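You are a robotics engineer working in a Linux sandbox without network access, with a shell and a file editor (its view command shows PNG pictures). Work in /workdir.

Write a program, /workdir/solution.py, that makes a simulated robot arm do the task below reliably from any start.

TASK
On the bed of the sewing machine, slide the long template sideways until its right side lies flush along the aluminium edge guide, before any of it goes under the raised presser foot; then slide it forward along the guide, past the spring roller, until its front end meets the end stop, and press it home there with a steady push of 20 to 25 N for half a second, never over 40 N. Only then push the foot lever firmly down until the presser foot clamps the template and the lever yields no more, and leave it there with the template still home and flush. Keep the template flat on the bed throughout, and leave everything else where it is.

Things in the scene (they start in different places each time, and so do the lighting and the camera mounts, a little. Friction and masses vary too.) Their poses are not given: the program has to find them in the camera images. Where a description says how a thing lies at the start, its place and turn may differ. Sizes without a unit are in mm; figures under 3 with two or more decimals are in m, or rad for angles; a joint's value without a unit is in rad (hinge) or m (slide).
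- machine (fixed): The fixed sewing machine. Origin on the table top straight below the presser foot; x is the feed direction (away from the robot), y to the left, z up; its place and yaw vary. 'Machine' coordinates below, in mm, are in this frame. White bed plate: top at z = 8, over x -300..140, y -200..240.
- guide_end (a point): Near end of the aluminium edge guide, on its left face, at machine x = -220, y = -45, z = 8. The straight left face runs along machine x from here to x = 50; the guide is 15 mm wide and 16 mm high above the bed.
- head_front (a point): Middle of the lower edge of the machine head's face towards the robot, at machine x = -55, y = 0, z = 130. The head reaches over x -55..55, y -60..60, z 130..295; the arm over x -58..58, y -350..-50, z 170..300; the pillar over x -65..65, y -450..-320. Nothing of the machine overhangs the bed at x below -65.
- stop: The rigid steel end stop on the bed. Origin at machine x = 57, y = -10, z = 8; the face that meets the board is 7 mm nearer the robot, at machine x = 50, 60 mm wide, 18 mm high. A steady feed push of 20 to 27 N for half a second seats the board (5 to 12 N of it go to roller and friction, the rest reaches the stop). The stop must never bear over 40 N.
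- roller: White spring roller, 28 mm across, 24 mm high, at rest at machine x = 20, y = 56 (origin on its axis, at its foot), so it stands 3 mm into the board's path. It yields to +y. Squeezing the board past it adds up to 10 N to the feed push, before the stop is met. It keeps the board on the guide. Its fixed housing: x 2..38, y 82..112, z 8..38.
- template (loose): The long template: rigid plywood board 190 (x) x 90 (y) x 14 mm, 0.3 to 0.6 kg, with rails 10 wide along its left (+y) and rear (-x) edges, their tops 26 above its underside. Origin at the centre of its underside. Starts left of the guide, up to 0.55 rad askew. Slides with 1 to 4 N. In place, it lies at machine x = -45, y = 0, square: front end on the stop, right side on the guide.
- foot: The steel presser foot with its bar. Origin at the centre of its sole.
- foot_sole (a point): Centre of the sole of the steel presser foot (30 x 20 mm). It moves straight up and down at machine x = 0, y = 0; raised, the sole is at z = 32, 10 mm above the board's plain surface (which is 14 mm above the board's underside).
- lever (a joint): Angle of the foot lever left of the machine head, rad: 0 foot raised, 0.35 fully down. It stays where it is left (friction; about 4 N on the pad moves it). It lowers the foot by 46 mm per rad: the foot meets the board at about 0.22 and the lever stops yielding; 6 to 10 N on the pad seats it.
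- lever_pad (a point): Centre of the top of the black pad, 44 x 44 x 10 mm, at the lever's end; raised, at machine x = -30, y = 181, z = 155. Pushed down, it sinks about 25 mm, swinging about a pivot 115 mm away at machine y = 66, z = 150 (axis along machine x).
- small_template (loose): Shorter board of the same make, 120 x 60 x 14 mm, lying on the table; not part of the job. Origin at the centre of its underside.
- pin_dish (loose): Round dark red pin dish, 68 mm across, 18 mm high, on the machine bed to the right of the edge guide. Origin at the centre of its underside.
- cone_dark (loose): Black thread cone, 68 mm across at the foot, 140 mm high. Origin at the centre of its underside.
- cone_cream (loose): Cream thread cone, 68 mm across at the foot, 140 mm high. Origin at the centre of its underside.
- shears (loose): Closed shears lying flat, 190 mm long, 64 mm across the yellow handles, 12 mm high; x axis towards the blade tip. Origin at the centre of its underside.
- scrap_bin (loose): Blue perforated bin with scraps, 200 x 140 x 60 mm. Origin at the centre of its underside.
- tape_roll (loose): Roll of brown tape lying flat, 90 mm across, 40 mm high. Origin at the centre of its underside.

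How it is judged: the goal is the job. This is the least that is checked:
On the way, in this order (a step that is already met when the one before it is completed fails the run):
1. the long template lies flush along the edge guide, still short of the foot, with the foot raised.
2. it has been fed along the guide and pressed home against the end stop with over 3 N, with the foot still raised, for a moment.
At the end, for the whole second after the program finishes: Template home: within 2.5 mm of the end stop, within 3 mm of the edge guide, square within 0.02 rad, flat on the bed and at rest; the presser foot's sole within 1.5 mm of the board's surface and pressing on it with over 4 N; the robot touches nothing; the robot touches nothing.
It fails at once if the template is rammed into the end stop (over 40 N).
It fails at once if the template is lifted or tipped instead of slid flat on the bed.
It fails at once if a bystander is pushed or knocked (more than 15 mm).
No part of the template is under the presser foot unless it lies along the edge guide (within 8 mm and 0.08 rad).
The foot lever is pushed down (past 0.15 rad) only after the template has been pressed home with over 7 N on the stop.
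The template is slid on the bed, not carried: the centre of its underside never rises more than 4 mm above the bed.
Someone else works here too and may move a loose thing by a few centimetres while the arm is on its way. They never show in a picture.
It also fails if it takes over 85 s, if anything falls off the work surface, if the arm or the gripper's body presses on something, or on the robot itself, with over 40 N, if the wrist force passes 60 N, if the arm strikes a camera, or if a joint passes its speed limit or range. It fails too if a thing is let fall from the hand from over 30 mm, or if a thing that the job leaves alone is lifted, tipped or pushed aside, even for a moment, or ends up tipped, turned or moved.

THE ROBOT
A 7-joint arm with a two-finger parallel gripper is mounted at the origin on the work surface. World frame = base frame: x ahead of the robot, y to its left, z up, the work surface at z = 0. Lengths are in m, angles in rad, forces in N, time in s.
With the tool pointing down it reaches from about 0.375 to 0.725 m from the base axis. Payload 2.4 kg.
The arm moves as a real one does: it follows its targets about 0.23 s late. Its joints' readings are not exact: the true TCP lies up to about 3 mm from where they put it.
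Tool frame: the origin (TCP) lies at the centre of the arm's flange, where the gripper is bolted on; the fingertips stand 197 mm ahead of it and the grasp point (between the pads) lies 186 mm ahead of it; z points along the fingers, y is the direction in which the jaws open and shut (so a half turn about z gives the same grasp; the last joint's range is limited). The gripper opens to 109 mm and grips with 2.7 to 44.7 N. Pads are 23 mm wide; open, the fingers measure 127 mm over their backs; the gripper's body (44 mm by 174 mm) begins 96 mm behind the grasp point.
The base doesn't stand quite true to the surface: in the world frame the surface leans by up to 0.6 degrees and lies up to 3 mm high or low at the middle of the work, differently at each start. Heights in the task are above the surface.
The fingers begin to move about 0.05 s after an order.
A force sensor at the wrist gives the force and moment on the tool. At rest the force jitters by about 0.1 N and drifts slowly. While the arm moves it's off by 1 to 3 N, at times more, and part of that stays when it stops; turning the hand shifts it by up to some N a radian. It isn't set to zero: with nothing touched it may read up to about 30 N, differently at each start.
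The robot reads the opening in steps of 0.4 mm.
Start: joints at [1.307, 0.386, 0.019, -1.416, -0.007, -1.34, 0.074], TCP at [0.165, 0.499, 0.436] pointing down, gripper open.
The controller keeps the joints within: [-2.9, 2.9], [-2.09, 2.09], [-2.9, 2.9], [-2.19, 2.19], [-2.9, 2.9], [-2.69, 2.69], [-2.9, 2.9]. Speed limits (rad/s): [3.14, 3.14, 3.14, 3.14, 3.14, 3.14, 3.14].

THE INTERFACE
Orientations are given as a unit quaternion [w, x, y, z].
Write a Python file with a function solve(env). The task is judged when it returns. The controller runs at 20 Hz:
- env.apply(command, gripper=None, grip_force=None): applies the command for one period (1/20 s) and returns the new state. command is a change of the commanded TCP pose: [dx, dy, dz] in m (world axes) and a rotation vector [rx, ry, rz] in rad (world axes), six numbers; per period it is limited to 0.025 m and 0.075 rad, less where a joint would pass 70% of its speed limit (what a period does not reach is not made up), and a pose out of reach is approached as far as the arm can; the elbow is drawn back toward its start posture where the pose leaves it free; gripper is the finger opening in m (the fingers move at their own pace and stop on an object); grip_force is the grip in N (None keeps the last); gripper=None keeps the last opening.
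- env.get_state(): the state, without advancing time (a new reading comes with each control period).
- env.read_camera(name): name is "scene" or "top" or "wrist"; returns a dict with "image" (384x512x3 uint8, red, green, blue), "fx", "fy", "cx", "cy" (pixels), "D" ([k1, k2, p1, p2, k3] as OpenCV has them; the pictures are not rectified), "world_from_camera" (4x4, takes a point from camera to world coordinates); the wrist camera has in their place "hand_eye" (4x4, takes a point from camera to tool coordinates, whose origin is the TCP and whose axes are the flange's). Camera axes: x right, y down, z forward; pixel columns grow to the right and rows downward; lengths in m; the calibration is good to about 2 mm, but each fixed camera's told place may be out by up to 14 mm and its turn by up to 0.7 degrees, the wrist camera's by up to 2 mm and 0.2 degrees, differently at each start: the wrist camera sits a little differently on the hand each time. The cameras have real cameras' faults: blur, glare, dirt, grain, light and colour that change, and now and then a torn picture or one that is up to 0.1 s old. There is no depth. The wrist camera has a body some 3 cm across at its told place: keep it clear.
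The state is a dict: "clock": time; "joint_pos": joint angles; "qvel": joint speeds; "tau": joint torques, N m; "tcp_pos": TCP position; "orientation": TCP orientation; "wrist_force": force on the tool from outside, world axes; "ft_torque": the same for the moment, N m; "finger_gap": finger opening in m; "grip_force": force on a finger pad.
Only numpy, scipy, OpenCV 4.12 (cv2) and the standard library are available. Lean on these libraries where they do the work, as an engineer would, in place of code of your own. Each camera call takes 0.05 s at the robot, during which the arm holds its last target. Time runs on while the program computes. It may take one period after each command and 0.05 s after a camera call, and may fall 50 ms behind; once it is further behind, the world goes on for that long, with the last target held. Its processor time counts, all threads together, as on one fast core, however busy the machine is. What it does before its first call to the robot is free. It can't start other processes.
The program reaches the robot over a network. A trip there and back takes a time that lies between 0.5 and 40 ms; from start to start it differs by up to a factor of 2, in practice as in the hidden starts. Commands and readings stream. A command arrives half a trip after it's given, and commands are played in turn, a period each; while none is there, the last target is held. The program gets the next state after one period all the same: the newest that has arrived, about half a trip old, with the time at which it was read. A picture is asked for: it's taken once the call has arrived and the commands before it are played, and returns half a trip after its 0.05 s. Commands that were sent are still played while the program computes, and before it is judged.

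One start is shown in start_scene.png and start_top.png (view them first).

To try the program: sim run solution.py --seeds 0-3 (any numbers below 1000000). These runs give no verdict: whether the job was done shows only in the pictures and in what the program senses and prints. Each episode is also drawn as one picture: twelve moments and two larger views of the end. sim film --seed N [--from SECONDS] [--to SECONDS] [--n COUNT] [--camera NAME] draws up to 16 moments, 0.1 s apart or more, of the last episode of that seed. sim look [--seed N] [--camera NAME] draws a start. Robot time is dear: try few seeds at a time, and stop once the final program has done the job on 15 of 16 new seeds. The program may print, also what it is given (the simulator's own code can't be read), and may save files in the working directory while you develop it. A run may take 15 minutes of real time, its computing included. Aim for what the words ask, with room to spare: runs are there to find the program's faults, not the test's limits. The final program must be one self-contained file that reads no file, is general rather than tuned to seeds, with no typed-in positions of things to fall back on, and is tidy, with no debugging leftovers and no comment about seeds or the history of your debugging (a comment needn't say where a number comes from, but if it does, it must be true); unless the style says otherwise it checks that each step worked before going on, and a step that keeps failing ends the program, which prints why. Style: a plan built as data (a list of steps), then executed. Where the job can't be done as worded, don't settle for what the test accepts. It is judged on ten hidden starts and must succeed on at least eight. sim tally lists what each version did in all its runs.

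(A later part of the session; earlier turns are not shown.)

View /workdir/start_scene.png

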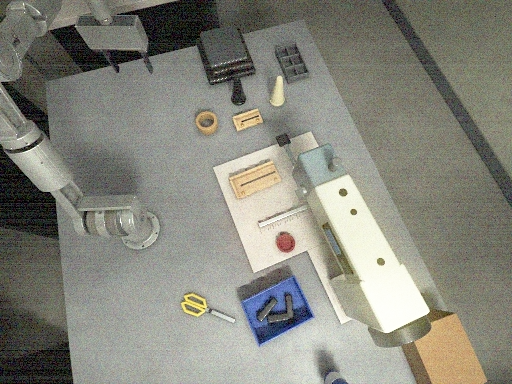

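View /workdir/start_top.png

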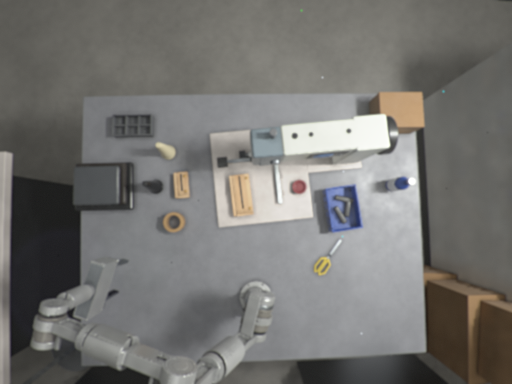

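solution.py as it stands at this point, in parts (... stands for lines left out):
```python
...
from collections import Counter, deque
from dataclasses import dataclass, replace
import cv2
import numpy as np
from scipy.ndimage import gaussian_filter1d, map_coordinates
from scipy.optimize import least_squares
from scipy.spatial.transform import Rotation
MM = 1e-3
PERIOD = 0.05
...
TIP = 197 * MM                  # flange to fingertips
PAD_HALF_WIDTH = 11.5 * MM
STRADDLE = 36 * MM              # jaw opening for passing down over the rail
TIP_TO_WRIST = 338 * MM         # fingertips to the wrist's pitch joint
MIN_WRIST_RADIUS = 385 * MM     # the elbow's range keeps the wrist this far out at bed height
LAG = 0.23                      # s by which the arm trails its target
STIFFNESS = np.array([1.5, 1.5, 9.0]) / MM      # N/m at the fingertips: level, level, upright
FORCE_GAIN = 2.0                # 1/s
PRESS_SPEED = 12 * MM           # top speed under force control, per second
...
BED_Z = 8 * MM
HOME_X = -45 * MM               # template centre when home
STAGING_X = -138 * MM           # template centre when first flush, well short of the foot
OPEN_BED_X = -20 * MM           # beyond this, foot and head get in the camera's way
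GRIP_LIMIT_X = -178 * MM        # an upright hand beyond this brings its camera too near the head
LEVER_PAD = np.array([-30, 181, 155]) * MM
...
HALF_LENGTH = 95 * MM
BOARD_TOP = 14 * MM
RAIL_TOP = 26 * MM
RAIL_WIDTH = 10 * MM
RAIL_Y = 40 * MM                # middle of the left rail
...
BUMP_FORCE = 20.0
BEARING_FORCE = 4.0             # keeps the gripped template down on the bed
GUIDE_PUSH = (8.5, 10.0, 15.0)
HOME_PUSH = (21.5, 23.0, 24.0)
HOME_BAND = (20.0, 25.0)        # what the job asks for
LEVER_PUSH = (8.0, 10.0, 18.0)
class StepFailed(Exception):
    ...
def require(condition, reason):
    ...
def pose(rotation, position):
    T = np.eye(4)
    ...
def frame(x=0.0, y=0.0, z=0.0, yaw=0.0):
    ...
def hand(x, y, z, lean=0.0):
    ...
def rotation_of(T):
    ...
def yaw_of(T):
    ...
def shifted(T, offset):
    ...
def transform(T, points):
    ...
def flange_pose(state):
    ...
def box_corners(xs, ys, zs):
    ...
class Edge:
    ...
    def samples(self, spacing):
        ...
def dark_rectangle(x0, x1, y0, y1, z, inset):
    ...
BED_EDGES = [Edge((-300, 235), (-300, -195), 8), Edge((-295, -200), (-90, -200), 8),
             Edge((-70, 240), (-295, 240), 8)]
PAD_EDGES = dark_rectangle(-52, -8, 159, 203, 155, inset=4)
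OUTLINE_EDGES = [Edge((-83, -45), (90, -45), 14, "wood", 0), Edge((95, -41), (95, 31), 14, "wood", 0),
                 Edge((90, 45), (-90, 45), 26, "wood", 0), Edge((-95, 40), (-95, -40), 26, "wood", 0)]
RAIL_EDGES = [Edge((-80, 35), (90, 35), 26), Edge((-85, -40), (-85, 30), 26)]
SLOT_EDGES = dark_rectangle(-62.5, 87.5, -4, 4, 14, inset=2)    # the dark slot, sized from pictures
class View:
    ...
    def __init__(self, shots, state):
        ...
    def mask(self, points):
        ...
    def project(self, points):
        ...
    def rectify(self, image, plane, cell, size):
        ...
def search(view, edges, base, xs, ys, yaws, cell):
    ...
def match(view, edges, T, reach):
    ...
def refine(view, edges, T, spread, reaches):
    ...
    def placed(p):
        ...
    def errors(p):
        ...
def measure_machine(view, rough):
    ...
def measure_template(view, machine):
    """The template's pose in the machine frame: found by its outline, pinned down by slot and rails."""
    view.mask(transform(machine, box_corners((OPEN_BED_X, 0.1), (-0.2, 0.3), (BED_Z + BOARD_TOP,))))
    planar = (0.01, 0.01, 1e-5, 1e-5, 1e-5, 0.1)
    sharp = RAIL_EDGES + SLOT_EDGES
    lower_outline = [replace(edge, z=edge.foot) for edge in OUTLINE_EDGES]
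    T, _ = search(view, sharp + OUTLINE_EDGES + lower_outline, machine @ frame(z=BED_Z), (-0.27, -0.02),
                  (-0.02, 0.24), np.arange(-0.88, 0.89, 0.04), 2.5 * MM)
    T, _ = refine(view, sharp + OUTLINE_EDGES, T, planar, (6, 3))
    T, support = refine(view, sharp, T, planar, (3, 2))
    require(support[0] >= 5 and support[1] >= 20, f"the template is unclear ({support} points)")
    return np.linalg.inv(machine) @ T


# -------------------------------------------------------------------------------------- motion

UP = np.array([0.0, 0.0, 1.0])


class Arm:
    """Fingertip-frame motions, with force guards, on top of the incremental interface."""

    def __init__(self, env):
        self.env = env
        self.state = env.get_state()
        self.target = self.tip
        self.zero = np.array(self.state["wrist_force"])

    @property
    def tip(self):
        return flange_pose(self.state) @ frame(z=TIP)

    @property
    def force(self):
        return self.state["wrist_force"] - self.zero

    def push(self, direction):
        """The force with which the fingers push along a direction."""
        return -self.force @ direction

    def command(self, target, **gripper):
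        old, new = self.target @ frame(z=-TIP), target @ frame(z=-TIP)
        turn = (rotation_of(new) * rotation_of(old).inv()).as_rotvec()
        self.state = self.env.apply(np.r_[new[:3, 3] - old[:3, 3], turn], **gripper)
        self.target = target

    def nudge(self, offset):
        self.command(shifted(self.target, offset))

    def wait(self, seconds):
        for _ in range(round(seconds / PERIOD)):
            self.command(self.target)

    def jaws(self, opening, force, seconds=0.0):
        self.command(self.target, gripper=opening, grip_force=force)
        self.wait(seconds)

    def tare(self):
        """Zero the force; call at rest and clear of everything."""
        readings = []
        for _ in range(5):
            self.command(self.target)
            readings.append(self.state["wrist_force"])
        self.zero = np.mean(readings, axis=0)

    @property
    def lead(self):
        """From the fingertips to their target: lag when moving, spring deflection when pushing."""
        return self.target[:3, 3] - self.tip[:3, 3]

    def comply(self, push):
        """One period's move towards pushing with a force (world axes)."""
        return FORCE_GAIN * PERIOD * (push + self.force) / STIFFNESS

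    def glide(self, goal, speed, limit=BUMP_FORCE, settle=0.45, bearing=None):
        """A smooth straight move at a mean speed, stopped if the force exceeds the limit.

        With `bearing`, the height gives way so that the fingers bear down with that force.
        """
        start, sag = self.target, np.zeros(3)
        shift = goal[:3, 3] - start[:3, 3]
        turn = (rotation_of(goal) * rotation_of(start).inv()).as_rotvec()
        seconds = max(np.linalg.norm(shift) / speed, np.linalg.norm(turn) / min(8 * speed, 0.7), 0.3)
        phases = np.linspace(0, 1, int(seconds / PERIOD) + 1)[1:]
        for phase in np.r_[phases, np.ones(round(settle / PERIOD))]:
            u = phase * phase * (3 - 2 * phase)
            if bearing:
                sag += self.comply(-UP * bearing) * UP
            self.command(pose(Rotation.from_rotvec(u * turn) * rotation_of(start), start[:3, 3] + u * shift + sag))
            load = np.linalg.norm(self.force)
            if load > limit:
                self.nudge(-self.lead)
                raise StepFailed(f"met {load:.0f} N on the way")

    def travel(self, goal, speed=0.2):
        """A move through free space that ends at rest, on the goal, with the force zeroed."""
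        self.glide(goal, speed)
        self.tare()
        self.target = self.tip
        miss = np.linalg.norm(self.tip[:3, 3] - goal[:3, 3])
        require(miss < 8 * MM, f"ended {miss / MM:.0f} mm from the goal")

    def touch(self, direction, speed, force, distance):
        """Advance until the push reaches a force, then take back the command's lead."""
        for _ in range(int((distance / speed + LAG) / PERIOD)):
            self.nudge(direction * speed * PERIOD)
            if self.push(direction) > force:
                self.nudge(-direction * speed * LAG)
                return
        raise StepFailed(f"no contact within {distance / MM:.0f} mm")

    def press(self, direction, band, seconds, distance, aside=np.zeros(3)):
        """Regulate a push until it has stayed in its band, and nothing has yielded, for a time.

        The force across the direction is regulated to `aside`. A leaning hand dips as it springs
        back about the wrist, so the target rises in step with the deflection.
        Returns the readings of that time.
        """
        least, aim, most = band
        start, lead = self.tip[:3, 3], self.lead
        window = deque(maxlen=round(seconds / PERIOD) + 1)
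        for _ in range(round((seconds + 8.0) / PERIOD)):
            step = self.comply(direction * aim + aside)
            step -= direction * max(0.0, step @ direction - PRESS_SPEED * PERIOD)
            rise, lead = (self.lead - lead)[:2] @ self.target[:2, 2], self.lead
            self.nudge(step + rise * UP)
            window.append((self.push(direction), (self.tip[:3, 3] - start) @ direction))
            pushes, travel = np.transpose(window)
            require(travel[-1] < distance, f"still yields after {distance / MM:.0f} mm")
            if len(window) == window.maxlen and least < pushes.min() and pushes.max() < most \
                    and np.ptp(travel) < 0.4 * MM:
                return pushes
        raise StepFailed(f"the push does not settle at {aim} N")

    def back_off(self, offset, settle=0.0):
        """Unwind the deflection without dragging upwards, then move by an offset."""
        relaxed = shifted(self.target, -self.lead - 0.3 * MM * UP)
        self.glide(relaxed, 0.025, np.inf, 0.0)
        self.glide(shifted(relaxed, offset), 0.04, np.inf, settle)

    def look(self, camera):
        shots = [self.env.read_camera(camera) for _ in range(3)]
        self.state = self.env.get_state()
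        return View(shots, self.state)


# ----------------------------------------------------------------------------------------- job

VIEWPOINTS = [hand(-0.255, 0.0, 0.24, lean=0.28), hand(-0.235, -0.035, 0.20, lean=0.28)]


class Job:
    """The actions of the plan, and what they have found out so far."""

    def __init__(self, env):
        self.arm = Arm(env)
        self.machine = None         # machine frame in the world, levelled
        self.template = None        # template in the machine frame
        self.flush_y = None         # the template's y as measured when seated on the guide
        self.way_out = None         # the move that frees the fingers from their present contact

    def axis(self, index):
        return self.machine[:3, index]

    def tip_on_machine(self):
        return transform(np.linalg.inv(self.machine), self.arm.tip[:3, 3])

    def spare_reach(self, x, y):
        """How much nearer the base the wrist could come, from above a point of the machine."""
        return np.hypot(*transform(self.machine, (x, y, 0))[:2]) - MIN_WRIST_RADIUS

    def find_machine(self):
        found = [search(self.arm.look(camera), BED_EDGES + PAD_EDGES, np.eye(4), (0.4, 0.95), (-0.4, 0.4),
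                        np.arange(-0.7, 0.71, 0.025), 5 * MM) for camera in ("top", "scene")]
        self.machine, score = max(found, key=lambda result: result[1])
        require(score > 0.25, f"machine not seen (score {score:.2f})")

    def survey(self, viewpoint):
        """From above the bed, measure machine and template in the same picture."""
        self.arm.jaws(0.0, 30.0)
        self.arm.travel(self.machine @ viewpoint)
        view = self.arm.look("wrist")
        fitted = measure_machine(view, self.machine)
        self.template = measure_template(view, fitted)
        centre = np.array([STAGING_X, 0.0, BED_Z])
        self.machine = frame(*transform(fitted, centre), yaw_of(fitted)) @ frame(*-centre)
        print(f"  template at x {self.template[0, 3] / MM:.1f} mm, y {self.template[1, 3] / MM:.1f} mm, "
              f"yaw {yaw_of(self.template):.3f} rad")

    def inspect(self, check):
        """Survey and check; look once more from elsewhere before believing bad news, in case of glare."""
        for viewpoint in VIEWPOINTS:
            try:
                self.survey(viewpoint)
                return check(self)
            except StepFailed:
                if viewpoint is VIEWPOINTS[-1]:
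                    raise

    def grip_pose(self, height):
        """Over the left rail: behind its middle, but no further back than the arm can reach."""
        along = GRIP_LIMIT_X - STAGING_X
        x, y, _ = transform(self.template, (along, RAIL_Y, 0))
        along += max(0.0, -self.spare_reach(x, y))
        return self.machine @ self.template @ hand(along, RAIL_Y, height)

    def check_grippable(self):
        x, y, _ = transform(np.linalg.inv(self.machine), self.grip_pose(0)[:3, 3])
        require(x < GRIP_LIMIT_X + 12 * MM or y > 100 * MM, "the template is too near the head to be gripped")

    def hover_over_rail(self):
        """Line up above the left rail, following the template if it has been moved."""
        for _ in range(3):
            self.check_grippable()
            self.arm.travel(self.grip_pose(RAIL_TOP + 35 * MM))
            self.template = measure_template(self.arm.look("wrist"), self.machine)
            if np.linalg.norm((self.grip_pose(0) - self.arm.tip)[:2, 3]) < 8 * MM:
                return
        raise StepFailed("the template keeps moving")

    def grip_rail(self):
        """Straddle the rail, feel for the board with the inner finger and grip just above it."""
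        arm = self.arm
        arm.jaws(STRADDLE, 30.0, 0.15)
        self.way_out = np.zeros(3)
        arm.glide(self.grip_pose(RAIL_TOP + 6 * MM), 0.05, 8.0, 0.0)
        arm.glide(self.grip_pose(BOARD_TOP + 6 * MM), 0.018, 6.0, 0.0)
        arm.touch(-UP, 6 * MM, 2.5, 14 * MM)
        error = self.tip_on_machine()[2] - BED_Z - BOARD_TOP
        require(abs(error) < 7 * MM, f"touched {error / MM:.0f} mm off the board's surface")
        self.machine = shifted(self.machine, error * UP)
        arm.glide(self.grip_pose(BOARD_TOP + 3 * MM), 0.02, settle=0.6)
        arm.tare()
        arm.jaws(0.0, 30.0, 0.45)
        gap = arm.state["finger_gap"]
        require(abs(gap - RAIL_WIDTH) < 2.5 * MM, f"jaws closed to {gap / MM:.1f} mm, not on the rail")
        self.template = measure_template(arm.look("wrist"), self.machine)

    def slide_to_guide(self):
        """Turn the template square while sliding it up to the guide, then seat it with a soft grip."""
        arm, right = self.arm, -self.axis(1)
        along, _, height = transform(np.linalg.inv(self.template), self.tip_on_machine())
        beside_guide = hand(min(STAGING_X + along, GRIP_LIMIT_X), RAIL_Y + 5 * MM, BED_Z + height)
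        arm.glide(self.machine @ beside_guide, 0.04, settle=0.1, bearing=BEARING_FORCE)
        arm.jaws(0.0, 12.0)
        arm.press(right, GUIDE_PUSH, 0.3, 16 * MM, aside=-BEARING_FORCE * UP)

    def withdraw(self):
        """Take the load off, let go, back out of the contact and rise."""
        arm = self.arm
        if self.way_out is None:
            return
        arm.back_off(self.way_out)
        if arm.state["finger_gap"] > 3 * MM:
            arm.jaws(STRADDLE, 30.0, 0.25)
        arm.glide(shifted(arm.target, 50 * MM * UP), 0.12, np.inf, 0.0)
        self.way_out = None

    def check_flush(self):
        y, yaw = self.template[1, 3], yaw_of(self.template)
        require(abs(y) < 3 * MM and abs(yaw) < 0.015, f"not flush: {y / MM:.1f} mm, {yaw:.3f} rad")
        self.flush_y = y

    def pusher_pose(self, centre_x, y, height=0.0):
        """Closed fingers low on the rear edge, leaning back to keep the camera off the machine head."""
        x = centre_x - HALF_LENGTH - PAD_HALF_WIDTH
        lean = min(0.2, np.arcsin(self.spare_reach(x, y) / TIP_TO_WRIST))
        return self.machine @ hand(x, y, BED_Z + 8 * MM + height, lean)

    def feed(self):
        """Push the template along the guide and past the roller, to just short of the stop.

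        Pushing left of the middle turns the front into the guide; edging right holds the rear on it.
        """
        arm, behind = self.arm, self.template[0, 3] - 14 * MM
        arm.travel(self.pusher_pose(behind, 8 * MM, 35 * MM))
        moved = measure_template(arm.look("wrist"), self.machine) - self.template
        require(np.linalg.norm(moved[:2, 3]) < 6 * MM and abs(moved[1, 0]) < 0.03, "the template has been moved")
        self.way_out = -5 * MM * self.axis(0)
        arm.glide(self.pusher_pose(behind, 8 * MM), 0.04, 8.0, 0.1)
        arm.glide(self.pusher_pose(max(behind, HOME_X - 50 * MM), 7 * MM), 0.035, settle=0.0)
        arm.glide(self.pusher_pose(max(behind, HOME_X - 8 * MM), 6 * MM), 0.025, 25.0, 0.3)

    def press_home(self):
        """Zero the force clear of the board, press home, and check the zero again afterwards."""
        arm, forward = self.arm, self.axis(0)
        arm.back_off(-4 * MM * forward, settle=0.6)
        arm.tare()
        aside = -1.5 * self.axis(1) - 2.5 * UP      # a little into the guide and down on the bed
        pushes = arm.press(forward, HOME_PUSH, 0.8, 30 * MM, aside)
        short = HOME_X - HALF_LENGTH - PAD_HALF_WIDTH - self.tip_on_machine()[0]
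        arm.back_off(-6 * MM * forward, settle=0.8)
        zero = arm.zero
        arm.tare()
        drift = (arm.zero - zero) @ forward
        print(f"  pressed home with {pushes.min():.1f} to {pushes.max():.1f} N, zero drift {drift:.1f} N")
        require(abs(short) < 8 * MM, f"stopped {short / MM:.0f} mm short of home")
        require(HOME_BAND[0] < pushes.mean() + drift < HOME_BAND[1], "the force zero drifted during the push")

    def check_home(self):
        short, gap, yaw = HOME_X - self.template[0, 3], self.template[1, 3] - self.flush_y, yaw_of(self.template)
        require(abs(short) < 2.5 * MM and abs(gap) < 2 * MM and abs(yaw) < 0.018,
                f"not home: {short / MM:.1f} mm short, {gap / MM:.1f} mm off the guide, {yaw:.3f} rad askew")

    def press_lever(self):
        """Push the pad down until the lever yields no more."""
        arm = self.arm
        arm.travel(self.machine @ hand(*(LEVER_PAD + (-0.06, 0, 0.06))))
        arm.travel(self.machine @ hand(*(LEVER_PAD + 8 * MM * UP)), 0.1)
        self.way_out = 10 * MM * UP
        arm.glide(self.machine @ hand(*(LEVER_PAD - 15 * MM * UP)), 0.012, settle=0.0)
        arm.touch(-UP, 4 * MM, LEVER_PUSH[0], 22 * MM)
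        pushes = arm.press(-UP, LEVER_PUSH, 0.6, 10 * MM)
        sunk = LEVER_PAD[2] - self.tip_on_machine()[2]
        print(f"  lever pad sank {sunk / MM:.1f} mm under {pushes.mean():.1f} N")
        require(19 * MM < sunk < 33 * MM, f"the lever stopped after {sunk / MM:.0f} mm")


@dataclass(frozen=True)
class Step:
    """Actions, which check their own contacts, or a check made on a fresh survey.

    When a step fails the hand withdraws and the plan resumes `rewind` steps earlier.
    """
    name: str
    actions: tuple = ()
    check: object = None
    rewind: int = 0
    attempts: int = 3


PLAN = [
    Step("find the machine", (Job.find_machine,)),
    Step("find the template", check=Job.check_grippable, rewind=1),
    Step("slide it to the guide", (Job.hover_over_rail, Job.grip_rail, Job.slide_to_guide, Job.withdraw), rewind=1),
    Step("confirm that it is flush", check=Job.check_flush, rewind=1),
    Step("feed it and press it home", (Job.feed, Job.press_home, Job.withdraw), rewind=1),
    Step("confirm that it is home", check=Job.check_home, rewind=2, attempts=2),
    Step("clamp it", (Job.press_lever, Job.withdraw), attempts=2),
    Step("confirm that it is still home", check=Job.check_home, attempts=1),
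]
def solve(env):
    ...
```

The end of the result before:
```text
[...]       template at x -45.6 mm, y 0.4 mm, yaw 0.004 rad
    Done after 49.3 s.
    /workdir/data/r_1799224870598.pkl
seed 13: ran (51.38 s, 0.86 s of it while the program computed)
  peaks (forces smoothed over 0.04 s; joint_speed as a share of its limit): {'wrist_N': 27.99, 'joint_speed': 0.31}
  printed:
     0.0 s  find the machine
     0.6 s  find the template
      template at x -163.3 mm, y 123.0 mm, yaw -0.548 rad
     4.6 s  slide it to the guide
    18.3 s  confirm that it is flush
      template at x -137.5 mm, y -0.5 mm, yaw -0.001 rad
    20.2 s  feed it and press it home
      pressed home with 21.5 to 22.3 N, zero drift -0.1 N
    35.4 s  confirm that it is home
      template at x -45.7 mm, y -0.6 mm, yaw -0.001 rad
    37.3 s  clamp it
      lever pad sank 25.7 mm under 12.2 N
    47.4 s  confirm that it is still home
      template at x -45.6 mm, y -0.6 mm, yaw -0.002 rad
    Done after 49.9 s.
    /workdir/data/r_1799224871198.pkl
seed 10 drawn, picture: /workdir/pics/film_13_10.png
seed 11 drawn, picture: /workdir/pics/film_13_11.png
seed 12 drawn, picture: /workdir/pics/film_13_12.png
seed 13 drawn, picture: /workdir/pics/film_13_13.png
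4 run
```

```bash
cd /workdir; cat > dev/marg.py <<'E'
import sys;sys.path.insert(0,'.')
import solution as S
from solution import *
import pickle
np.set_printoptions(precision=1,suppress=True,linewidth=170)
r0=S.refine;sup=[]
def rr(*a):
    o=r0(*a);sup.append(o[1]);return o
S.refine=rr
for f in sys.argv[1:]:
    log,sh=pickle.load(open(f,'rb'));print(f)
    for i in (0,3):
        v=View([x[1] for x in sh[i:i+3]],sh[i][2]);M,sc=search(v,BED_EDGES+PAD_EDGES,np.eye(4),(.4,.95),(-.4,.4),np.arange(-.7,.71,.025),.005)
        print('  ',sh[i][0],'%.2f'%sc,(M-log[-1]['machine'])[:2,3]*1e3,end='')
    print('  machine',log[-1]['machine'][:3,3]*1e3,'%.2f'%yaw_of(log[-1]['machine']))
    w=[x for x in sh if x[0]=='wrist']
    for i in range(0,len(w),3):
        _,r,st,who,M=w[i+2];v=View([x[1] for x in w[i:i+3]],st);sup.clear()
        if 'survey' in who: M=measure_machine(v,M)
        B=measure_template(v,M);print('    ',who[0].ljust(16),B[:2,3]*1e3,'%.3f'%yaw_of(B),sup[0] if len(sup)>2 else '',sup[-1])
    for n in('slide_to_guide','feed','press_home','press_lever'):
        L=[l for l in log if l['who'][0]==n and 'travel' not in l['who']]
        F=np.array([l['machine'][:3,:3].T@(l['wrist_force']-l['zero']) for l in L]);P=np.array([(np.linalg.inv(l['machine'])@l['tip'])[:3,3] for l in L])*1e3
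        cam=max((np.linalg.inv(l['machine'])@flange_pose(l)@[.0834,-.0175,.0197,1])[0] for l in L)*1e3
        k=np.linalg.norm(F,axis=1)>2
        print('    ',n.ljust(16),'F',F.min(0),F.max(0),'z in contact %.1f %.1f'%(P[k,2].min(),P[k,2].max()),'cam x %.0f'%cam)
    print('     |q|max',np.abs([l['joint_pos'] for l in log]).max(0).round(2).tolist())
E
python3 dev/marg.py $(ls data/r_* | tail -4)
cat > dev/fault.py <<'E'

_h=Job.hover_over_rail; _n=[0]
def _hover(self):
    _n[0]+=1
    if _n[0]==1: self.template=frame(0.025,-0.02)@self.template@frame(yaw=0.15)
    _h(self); print('  hover est',self.template[:2,3])
    if _n[0]==1: self.template=self.template@frame(0,0.021)
PLAN[2]=replace(PLAN[2],actions=(_hover,)+PLAN[2].actions[1:])
E
cat solution.py dev/fault.py dev/logger.py > dev/logged.py; sim run dev/logged.py --seeds 14
```

View /workdir/pics/film_13_13.png

```text
data/r_1799224866240.pkl
   top 0.53 [-1.2 -2.9]   scene 0.56 [3.8 7.1]  machine [661.2 -27.1   2. ] -0.08
     survey           [-152.2   93.7] 0.375 [70. 85.] [26. 91.]
     hover_over_rail  [-153.    92.2] 0.375  [20. 82.]
     grip_rail        [-152.9   94.3] 0.372  [ 6. 73.]
     survey           [-137.5   -1. ] -0.001 [70. 85.] [26. 91.]
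     feed             [-138.1   -2.3] -0.003  [19. 45.]
     survey           [-45.3  -1.1] -0.001 [70. 85.] [20. 53.]
     survey           [-45.3  -1.1] -0.003 [70. 85.] [20. 53.]
     slide_to_guide   F [-2.1 -0.3 -2.2] [ 1.   9.5 15.5] z in contact 24.3 24.9 cam x -94
     feed             F [-6.4 -0.6 -1.4] [0.7 2.5 6. ] z in contact 15.4 15.7 cam x -113
     press_home       F [-24.2  -0.3  -1.4] [ 0.5  5.2 16. ] z in contact 14.2 16.2 cam x -95
     press_lever      F [-3.3 -0.5 -0.2] [ 0.5  1.8 14.5] z in contact 130.9 155.8 cam x 54
     |q|max [1.31, 0.74, 0.53, 2.13, 0.12, 1.43, 0.43]
data/r_1799224870092.pkl
   top 0.39 [-16.7   1.7]   scene 0.56 [-11.7  -3.3]  machine [671.7 -81.7  -1.5] -0.07
     survey           [-164.3   97.5] -0.034 [70. 85.] [26. 91.]
     hover_over_rail  [-164.9   98.9] -0.034  [20. 82.]
     grip_rail        [-165.1  101. ] -0.038  [ 8. 72.]
     survey           [-136.7    0.6] 0.000 [71. 85.] [26. 91.]
     feed             [-137.5    0.4] -0.003  [19. 48.]
     survey           [-45.2   0.6] 0.001 [70. 85.] [20. 53.]
     survey           [-45.1   0.7] 0.001 [70. 85.] [20. 53.]
     slide_to_guide   F [-2.2 -1.1 -1.6] [ 0.2  9.3 12.7] z in contact 25.1 25.5 cam x -96
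     feed             F [-9.3 -0.3 -1.6] [0.4 2.2 8.6] z in contact 15.4 15.8 cam x -114
     press_home       F [-24.4  -0.6  -0.8] [ 0.1  3.5 15.7] z in contact 14.8 16.1 cam x -95
     press_lever      F [-0.3 -1.3 -0.2] [1.6 0.8 9.3] z in contact 132.4 156.1 cam x 54
     |q|max [1.31, 0.74, 0.65, 2.13, 0.15, 1.42, 0.34]
data/r_1799224870598.pkl
   top 0.54 [-2.7  6.9]   scene 0.52 [ 2.3 -8.1]  machine [652.7 -56.9   5.3] 0.02
     survey           [-155.3  101.4] 0.308 [70. 85.] [26. 89.]
     hover_over_rail  [-155.   103.2] 0.308  [14. 82.]
     grip_rail        [-157.3  104.2] 0.301  [10. 75.]
     survey           [-138.7    0.3] 0.000 [70. 85.] [26. 91.]
     feed             [-138.7   -0.9] -0.001  [20. 45.]
     survey           [-45.7   0.5] 0.002 [70. 85.] [20. 53.]
     survey           [-45.6   0.4] 0.004 [70. 85.] [20. 53.]
     slide_to_guide   F [-1.9 -0.9 -0.9] [ 0.7  9.3 15.9] z in contact 25.2 25.8 cam x -94
     feed             F [-6.9 -0.6 -1.4] [0.6 1.9 5.8] z in contact 15.2 15.7 cam x -113
     press_home       F [-23.6  -0.5  -1.1] [ 0.5  3.5 14.5] z in contact 14.3 15.7 cam x -97
     press_lever      F [-0.2 -0.4 -0.2] [1.7 0.7 9.7] z in contact 129.3 153.3 cam x 54
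     |q|max [1.3, 0.67, 0.66, 2.12, 0.15, 1.36, 0.29]
data/r_1799224871198.pkl
   top 0.56 [9.1 5.4]   scene 0.54 [-5.9 -4.6]  machine [665.9 -45.4   2.8] -0.06
     survey           [-163.3  123. ] -0.548 [69. 85.] [26. 91.]
     hover_over_rail  [-163.7  123.4] -0.546  [20. 82.]
     grip_rail        [-164.3  123.3] -0.545  [ 9. 74.]
     survey           [-137.5   -0.5] -0.001 [70. 85.] [26. 91.]
     feed             [-137.9   -0.4] -0.002  [20. 45.]
     survey           [-45.7  -0.6] -0.001 [70. 85.] [20. 53.]
     survey           [-45.6  -0.6] -0.002 [70. 85.] [20. 53.]
     slide_to_guide   F [-1.5  0.2 -3.3] [ 0.2 10.1  7. ] z in contact 24.8 25.3 cam x -93
     feed             F [-6.4 -0.7 -2.3] [0.6 1.9 5.2] z in contact 15.4 15.9 cam x -113
     press_home       F [-24.1  -0.5  -2.4] [ 0.5  4.4 16. ] z in contact 13.9 15.9 cam x -97
     press_lever      F [-3.  -0.3 -0.6] [ 0.1  2.7 15.1] z in contact 129.3 153.5 cam x 54
     |q|max [1.31, 0.73, 0.54, 2.13, 0.14, 1.41, 0.92]
seed 14: ran (58.45 s, 1.09 s of it while the program computed)
  peaks (forces smoothed over 0.04 s; joint_speed as a share of its limit): {'wrist_N': 26.41, 'joint_speed': 0.27}
  printed:
     0.0 s  find the machine
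     0.5 s  find the template
      template at x -160.7 mm, y 96.4 mm, yaw 0.352 rad
     4.5 s  slide it to the guide
      hover est [-0.16098577  0.09593765]
      failed: met 12 N on the way
    10.7 s  find the template
      template at x -160.7 mm, y 96.5 mm, yaw 0.351 rad
    12.8 s  slide it to the guide
      hover est [-0.16160099  0.0962293 ]
    25.3 s  confirm that it is flush
      template at x -136.7 mm, y 0.2 mm, yaw -0.002 rad
    27.2 s  feed it and press it home
      pressed home with 21.7 to 22.3 N, zero drift -0.0 N
    42.7 s  confirm that it is home
      template at x -45.5 mm, y 0.4 mm, yaw 0.000 rad
    44.7 s  clamp it
      lever pad sank 24.5 mm under 8.8 N
    54.5 s  confirm that it is still home
      template at x -45.6 mm, y 0.4 mm, yaw 0.000 rad
    Done after 57.0 s.
    /workdir/data/r_1799224970913.pkl
seed 14 drawn, picture: /workdir/pics/film_14_14.png
1 run
```

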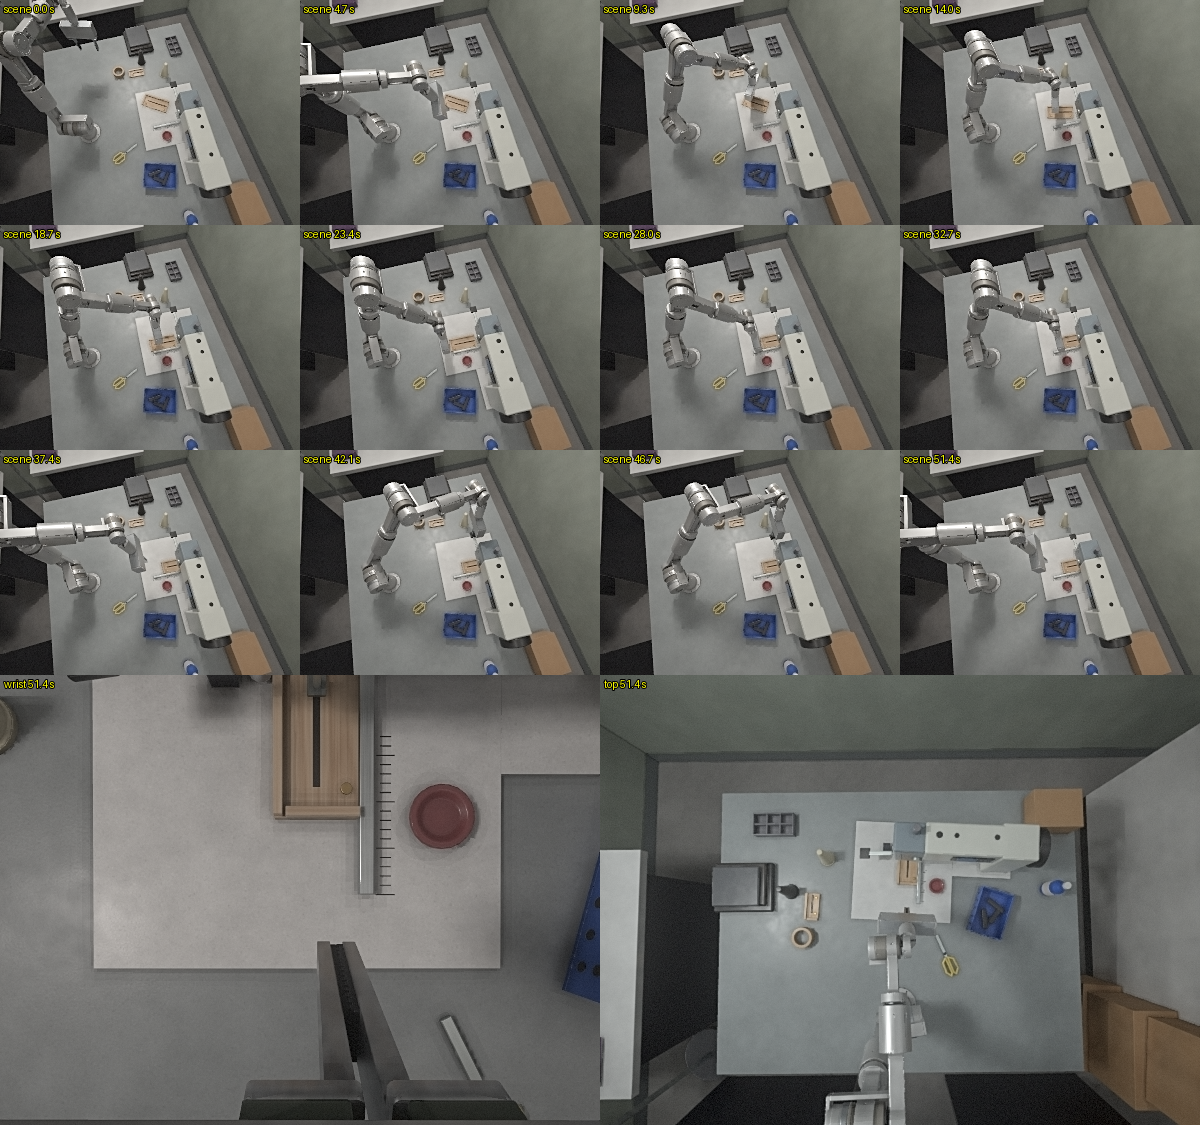

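```bash
cd /workdir; python3 - <<'E'
s=open('solution.py').read()
def rep(a,b):
    global s
    assert s.count(a)==1,a
    s=s.replace(a,b)
rep('''    def grip_pose(self''','''    def glance(self):
        """The template as seen from close by, or as last measured if the hand or glare hides it."""
        try:
            return measure_template(self.arm.look("wrist"), self.machine)
        except StepFailed as reason:
            print(f"  keeping the last measurement: {reason}")
            return self.template

    def grip_pose(self''')
rep('self.template = measure_template(self.arm.look("wrist"), self.machine)','self.template = self.glance()')
rep('self.template = measure_template(arm.look("wrist"), self.machine)','self.template = self.glance()')
rep('moved = measure_template(arm.look("wrist"), self.machine) - self.template','moved = self.glance() - self.template')
lead='''    @property
    def lead(self):
        """From the fingertips to their target: lag when moving, spring deflection when pushing."""
        return self.target[:3, 3] - self.tip[:3, 3]

'''
rep(lead,'')
rep("    @property\n    def force(self):",lead+"    @property\n    def force(self):")
rep('''            if len(window) == window.maxlen and least < pushes.min() and pushes.max() < most \\
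                    and np.ptp(travel) < 0.4 * MM:
''','''            in_band = least < pushes.min() and pushes.max() < most
            if len(window) == window.maxlen and in_band and np.ptp(travel) < 0.4 * MM:
''')
open('solution.py','w').write(s)
E
cat > dev/fault.py <<'E'

_n=[0]
def _chk(self):
    _n[0]+=1
    require(_n[0]>2,'injected'); self.check_home()
PLAN[5]=replace(PLAN[5],check=_chk)
E
cat solution.py dev/fault.py dev/logger.py > dev/logged.py; sim run dev/logged.py --seeds 15
```

```text
seed 15: ran (67.38 s, 1.26 s of it while the program computed)
  peaks (forces smoothed over 0.04 s; joint_speed as a share of its limit): {'wrist_N': 28.16, 'joint_speed': 0.35}
  printed:
     0.0 s  find the machine
     0.5 s  find the template
      template at x -150.9 mm, y 93.8 mm, yaw -0.171 rad
     4.3 s  slide it to the guide
    17.2 s  confirm that it is flush
      template at x -140.6 mm, y -1.5 mm, yaw -0.002 rad
    19.1 s  feed it and press it home
      pressed home with 21.5 to 22.4 N, zero drift -0.1 N
    34.4 s  confirm that it is home
      template at x -45.7 mm, y -1.7 mm, yaw 0.000 rad
      template at x -45.8 mm, y -2.0 mm, yaw -0.002 rad
      failed: injected
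    37.6 s  confirm that it is flush
      template at x -45.8 mm, y -1.8 mm, yaw -0.000 rad
    39.0 s  feed it and press it home
      pressed home with 21.6 to 22.3 N, zero drift -0.1 N
    51.7 s  confirm that it is home
      template at x -45.8 mm, y -1.7 mm, yaw -0.001 rad
    53.7 s  clamp it
      lever pad sank 24.6 mm under 11.2 N
    63.5 s  confirm that it is still home
      template at x -45.8 mm, y -1.8 mm, yaw -0.003 rad
    Done after 65.9 s.
    /workdir/data/r_1799225071137.pkl
seed 15 drawn, picture: /workdir/pics/film_15_15.png
1 run
```

```bash
cd /workdir; python3 - <<'E'
s=open('solution.py').read()
a='''        y, yaw = self.template[1, 3], yaw_of(self.template)
        require(abs(y) < 3 * MM and'''
assert a in s
s=s.replace(a,'''        """The guide is solid, so a y below zero is measuring error and gets more room than a gap."""
        y, yaw = self.template[1, 3], yaw_of(self.template)
        require(-4.5 * MM < y < 2.5 * MM and''')
open('solution.py','w').write(s)
E
sim run solution.py --seeds 100-107 | grep -v " s  "
```

```text
seed 100: ran (49.88 s, 0.86 s of it while the program computed)
  peaks (forces smoothed over 0.04 s; joint_speed as a share of its limit): {'wrist_N': 28.55, 'joint_speed': 0.31}
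  printed:
      template at x -140.9 mm, y 110.4 mm, yaw 0.451 rad
      template at x -138.2 mm, y -0.2 mm, yaw -0.000 rad
      pressed home with 21.5 to 22.4 N, zero drift -0.1 N
      template at x -45.4 mm, y -0.3 mm, yaw -0.002 rad
      lever pad sank 24.9 mm under 12.0 N
      template at x -45.3 mm, y -0.2 mm, yaw -0.003 rad
    Done after 48.4 s.
seed 101: ran (50.95 s, 0.79 s of it while the program computed)
  peaks (forces smoothed over 0.04 s; joint_speed as a share of its limit): {'wrist_N': 26.91, 'joint_speed': 0.3}
  printed:
      template at x -158.0 mm, y 122.6 mm, yaw -0.148 rad
      template at x -137.5 mm, y 0.8 mm, yaw 0.004 rad
      pressed home with 21.6 to 22.3 N, zero drift 0.0 N
      template at x -45.6 mm, y 0.5 mm, yaw 0.002 rad
      lever pad sank 23.8 mm under 8.9 N
      template at x -45.6 mm, y 0.6 mm, yaw 0.001 rad
    Done after 49.5 s.
seed 102: ran (47.87 s, 0.82 s of it while the program computed)
  peaks (forces smoothed over 0.04 s; joint_speed as a share of its limit): {'wrist_N': 28.91, 'joint_speed': 0.34}
  printed:
      template at x -148.2 mm, y 105.5 mm, yaw 0.072 rad
      template at x -139.9 mm, y -0.8 mm, yaw -0.000 rad
      pressed home with 21.5 to 22.4 N, zero drift 0.0 N
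      template at x -45.6 mm, y -1.1 mm, yaw -0.002 rad
      lever pad sank 21.7 mm under 12.0 N
      template at x -45.6 mm, y -1.1 mm, yaw -0.001 rad
    Done after 46.5 s.
seed 103: ran (49.54 s, 0.87 s of it while the program computed)
  peaks (forces smoothed over 0.04 s; joint_speed as a share of its limit): {'wrist_N': 27.25, 'joint_speed': 0.28}
  printed:
      template at x -143.8 mm, y 93.4 mm, yaw 0.178 rad
      template at x -138.0 mm, y -0.3 mm, yaw -0.001 rad
      pressed home with 21.5 to 22.4 N, zero drift -0.0 N
      template at x -45.2 mm, y -0.3 mm, yaw -0.001 rad
      lever pad sank 23.6 mm under 12.0 N
      template at x -45.1 mm, y -0.4 mm, yaw -0.001 rad
    Done after 48.1 s.
seed 104: ran (50.23 s, 0.73 s of it while the program computed)
  peaks (forces smoothed over 0.04 s; joint_speed as a share of its limit): {'wrist_N': 28.42, 'joint_speed': 0.35}
  printed:
      template at x -155.9 mm, y 115.7 mm, yaw -0.097 rad
      template at x -138.5 mm, y -0.8 mm, yaw 0.000 rad
      pressed home with 21.7 to 22.5 N, zero drift 0.1 N
      template at x -46.0 mm, y -0.9 mm, yaw 0.004 rad
      lever pad sank 24.6 mm under 12.4 N
      template at x -45.9 mm, y -0.9 mm, yaw 0.003 rad
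    Done after 48.8 s.
seed 105: ran (50.46 s, 0.8 s of it while the program computed)
  peaks (forces smoothed over 0.04 s; joint_speed as a share of its limit): {'wrist_N': 26.18, 'joint_speed': 0.25}
  printed:
      template at x -155.1 mm, y 97.2 mm, yaw 0.045 rad
      keeping the last measurement: the template is unclear ([ 2. 71.] points)
      template at x -137.3 mm, y 0.4 mm, yaw 0.004 rad
      pressed home with 21.5 to 22.6 N, zero drift -0.1 N
      template at x -45.3 mm, y 0.1 mm, yaw -0.001 rad
      lever pad sank 25.1 mm under 9.9 N
      template at x -45.3 mm, y -0.0 mm, yaw -0.002 rad
    Done after 49.0 s.
seed 106: ran (51.02 s, 0.85 s of it while the program computed)
  peaks (forces smoothed over 0.04 s; joint_speed as a share of its limit): {'wrist_N': 27.02, 'joint_speed': 0.3}
  printed:
      template at x -141.1 mm, y 93.8 mm, yaw -0.341 rad
      template at x -137.8 mm, y -1.2 mm, yaw 0.000 rad
      pressed home with 21.7 to 22.5 N, zero drift -0.3 N
      template at x -45.7 mm, y -1.4 mm, yaw -0.002 rad
      lever pad sank 24.1 mm under 10.6 N
      template at x -45.5 mm, y -1.4 mm, yaw -0.000 rad
    Done after 49.6 s.
seed 107: ran (48.9 s, 0.82 s of it while the program computed)
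  peaks (forces smoothed over 0.04 s; joint_speed as a share of its limit): {'wrist_N': 26.61, 'joint_speed': 0.27}
  printed:
      template at x -152.9 mm, y 92.4 mm, yaw 0.539 rad
      template at x -138.2 mm, y 0.1 mm, yaw -0.000 rad
      pressed home with 21.6 to 22.3 N, zero drift 0.0 N
      template at x -45.1 mm, y 0.0 mm, yaw -0.001 rad
      lever pad sank 25.0 mm under 10.6 N
      template at x -45.1 mm, y -0.0 mm, yaw -0.001 rad
    Done after 47.5 s.
seed 100 drawn, picture: /workdir/pics/film_23_100.png
seed 101 drawn, picture: /workdir/pics/film_23_101.png
seed 102 drawn, picture: /workdir/pics/film_23_102.png
seed 103 drawn, picture: /workdir/pics/film_23_103.png
seed 104 drawn, picture: /workdir/pics/film_23_104.png
seed 105 drawn, picture: /workdir/pics/film_23_105.png
seed 106 drawn, picture: /workdir/pics/film_23_106.png
seed 107 drawn, picture: /workdir/pics/film_23_107.png
8 run
```

```bash
cd /workdir; sim run solution.py --seeds 108-115 | grep -v " s  "; sim tally; python3 - <<'E'
import cv2,glob,numpy as np
t=[]
for s in range(100,116):
    im=cv2.imread(sorted(glob.glob(f'/workdir/pics/film_*_{s}.png'))[-1])
    a=im[675:900,200:560].copy();cv2.putText(a,str(s),(3,215),0,.6,(0,255,255),2);t.append(a)
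cv2.imwrite('/workdir/m.png',np.vstack([np.hstack(t[i:i+4]) for i in range(0,16,4)]))
E
```

View /workdir/m.png

```text
seed 108: ran (48.59 s, 0.83 s of it while the program computed)
  peaks (forces smoothed over 0.04 s; joint_speed as a share of its limit): {'wrist_N': 27.97, 'joint_speed': 0.3}
  printed:
      template at x -159.2 mm, y 91.7 mm, yaw 0.433 rad
      keeping the last measurement: the template is unclear ([ 4. 71.] points)
      template at x -136.8 mm, y -0.9 mm, yaw -0.001 rad
      pressed home with 21.7 to 22.6 N, zero drift 0.2 N
      template at x -45.8 mm, y -1.0 mm, yaw -0.002 rad
      lever pad sank 21.5 mm under 9.4 N
      template at x -45.5 mm, y -1.0 mm, yaw 0.000 rad
    Done after 47.2 s.
seed 109: ran (50.03 s, 0.78 s of it while the program computed)
  peaks (forces smoothed over 0.04 s; joint_speed as a share of its limit): {'wrist_N': 26.71, 'joint_speed': 0.27}
  printed:
      template at x -150.4 mm, y 97.7 mm, yaw 0.006 rad
      template at x -137.1 mm, y 1.2 mm, yaw -0.000 rad
      pressed home with 21.5 to 22.4 N, zero drift 0.3 N
      template at x -45.6 mm, y 1.2 mm, yaw 0.001 rad
      lever pad sank 24.1 mm under 9.7 N
      template at x -45.6 mm, y 1.2 mm, yaw 0.002 rad
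    Done after 48.6 s.
seed 110: ran (50.09 s, 0.8 s of it while the program computed)
  peaks (forces smoothed over 0.04 s; joint_speed as a share of its limit): {'wrist_N': 28.49, 'joint_speed': 0.32}
  printed:
      template at x -159.4 mm, y 119.9 mm, yaw 0.224 rad
      template at x -138.4 mm, y -0.8 mm, yaw -0.001 rad
      pressed home with 21.5 to 22.4 N, zero drift 0.1 N
      template at x -45.7 mm, y -0.9 mm, yaw -0.001 rad
      lever pad sank 23.8 mm under 9.2 N
      template at x -45.7 mm, y -0.8 mm, yaw 0.001 rad
    Done after 48.7 s.
seed 111: ran (49.5 s, 0.84 s of it while the program computed)
  peaks (forces smoothed over 0.04 s; joint_speed as a share of its limit): {'wrist_N': 28.33, 'joint_speed': 0.3}
  printed:
      template at x -146.1 mm, y 93.8 mm, yaw 0.516 rad
      template at x -137.3 mm, y 0.1 mm, yaw 0.001 rad
      pressed home with 21.5 to 22.4 N, zero drift 0.1 N
      template at x -45.5 mm, y 0.2 mm, yaw 0.004 rad
      lever pad sank 25.2 mm under 12.6 N
      template at x -45.5 mm, y 0.2 mm, yaw 0.004 rad
    Done after 48.1 s.
seed 112: ran (49.97 s, 0.82 s of it while the program computed)
  peaks (forces smoothed over 0.04 s; joint_speed as a share of its limit): {'wrist_N': 26.22, 'joint_speed': 0.24}
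  printed:
      template at x -156.2 mm, y 123.2 mm, yaw 0.530 rad
      keeping the last measurement: the template is unclear ([ 0. 68.] points)
      template at x -136.7 mm, y 0.6 mm, yaw 0.001 rad
      pressed home with 21.5 to 22.3 N, zero drift -0.2 N
      template at x -45.2 mm, y 0.8 mm, yaw 0.000 rad
      lever pad sank 24.9 mm under 9.7 N
      template at x -45.2 mm, y 0.8 mm, yaw -0.001 rad
    Done after 48.5 s.
seed 113: ran (51.49 s, 0.78 s of it while the program computed)
  peaks (forces smoothed over 0.04 s; joint_speed as a share of its limit): {'wrist_N': 26.04, 'joint_speed': 0.28}
  printed:
      template at x -153.6 mm, y 124.8 mm, yaw -0.361 rad
      template at x -137.1 mm, y -0.1 mm, yaw -0.001 rad
      pressed home with 21.6 to 22.3 N, zero drift 0.2 N
      template at x -45.1 mm, y -0.2 mm, yaw -0.005 rad
      lever pad sank 24.3 mm under 8.9 N
      template at x -45.1 mm, y -0.1 mm, yaw -0.002 rad
    Done after 50.1 s.
seed 114: ran (50.18 s, 0.81 s of it while the program computed)
  peaks (forces smoothed over 0.04 s; joint_speed as a share of its limit): {'wrist_N': 27.79, 'joint_speed': 0.3}
  printed:
      template at x -150.3 mm, y 113.1 mm, yaw 0.017 rad
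      keeping the last measurement: the template is unclear ([ 1. 75.] points)
      template at x -138.0 mm, y 0.5 mm, yaw -0.001 rad
      pressed home with 21.5 to 22.4 N, zero drift -0.3 N
      template at x -45.3 mm, y 0.6 mm, yaw -0.001 rad
      lever pad sank 23.3 mm under 8.9 N
      template at x -45.4 mm, y 0.5 mm, yaw -0.001 rad
    Done after 48.8 s.
seed 115: ran (49.89 s, 0.85 s of it while the program computed)
  peaks (forces smoothed over 0.04 s; joint_speed as a share of its limit): {'wrist_N': 27.04, 'joint_speed': 0.27}
  printed:
      template at x -165.0 mm, y 94.2 mm, yaw -0.098 rad
      template at x -138.6 mm, y 0.1 mm, yaw -0.001 rad
      pressed home with 21.6 to 22.3 N, zero drift 0.4 N
      template at x -45.3 mm, y 0.3 mm, yaw 0.003 rad
      lever pad sank 24.2 mm under 9.9 N
      template at x -45.3 mm, y 0.3 mm, yaw 0.003 rad
    Done after 48.5 s.
seed 108 drawn, picture: /workdir/pics/film_31_108.png
seed 109 drawn, picture: /workdir/pics/film_31_109.png
seed 110 drawn, picture: /workdir/pics/film_31_110.png
seed 111 drawn, picture: /workdir/pics/film_31_111.png
seed 112 drawn, picture: /workdir/pics/film_31_112.png
seed 113 drawn, picture: /workdir/pics/film_31_113.png
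seed 114 drawn, picture: /workdir/pics/film_31_114.png
seed 115 drawn, picture: /workdir/pics/film_31_115.png
8 run
version 1, dev/p0.py: 1 runs, on seeds 0; peak wrist force 0 N, highest fall 0 mm, largest shift of a thing to be left alone 0 mm
version 2, dev/p1.py: 4 runs, on seeds 0-3; peak wrist force 1 N, highest fall 0 mm, largest shift of a thing to be left alone 0 mm
version 3, dev/logged.py: 1 runs, on seeds 0; peak wrist force 31 N, highest fall 0 mm, largest shift of a thing to be left alone 0 mm
version 4, dev/logged.py: 1 runs, on seeds 1; peak wrist force 25 N, highest fall 0 mm, largest shift of a thing to be left alone 0 mm
version 5, dev/logged.py: 1 runs, on seeds 2; peak wrist force 26 N, highest fall 0 mm, largest shift of a thing to be left alone 0 mm
version 6, dev/logged.py: 1 runs, on seeds 3; peak wrist force 28 N, highest fall 0 mm, largest shift of a thing to be left alone 0 mm
version 7, dev/logged.py: 4 runs, on seeds 10-13; peak wrist force 28 N, highest fall 0 mm, largest shift of a thing to be left alone 0 mm
version 8, dev/logged.py: 1 runs, on seeds 14; peak wrist force 26 N, highest fall 0 mm, largest shift of a thing to be left alone 0 mm
version 9, dev/logged.py: 1 runs, on seeds 15; peak wrist force 28 N, highest fall 0 mm, largest shift of a thing to be left alone 0 mm
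version 10, solution.py as it stands: 16 runs, on seeds 100-115; peak wrist force 29 N, highest fall 0 mm, largest shift of a thing to be left alone 0 mm
```

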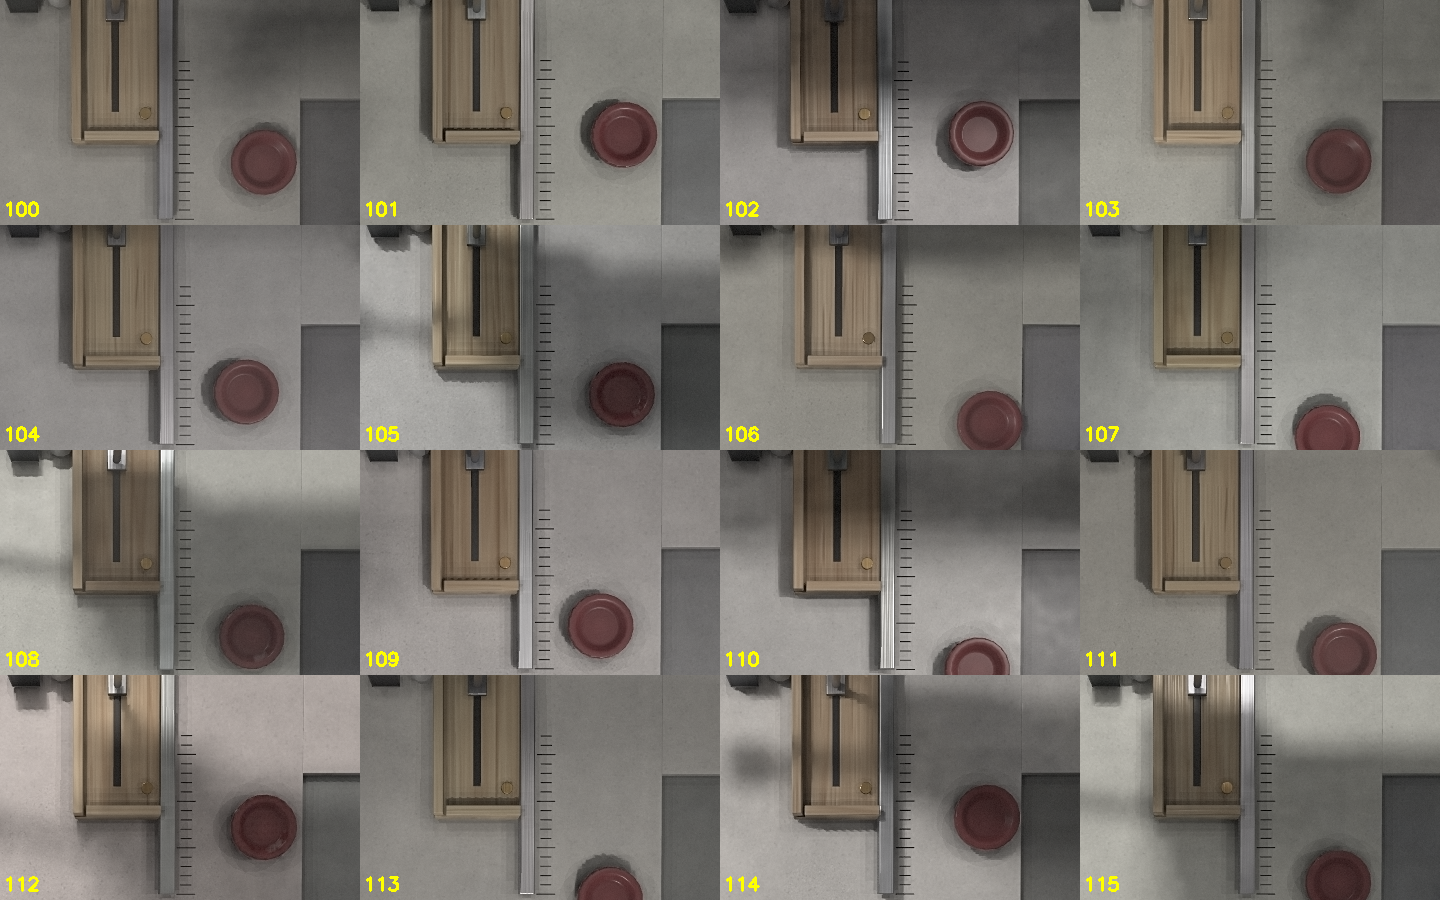

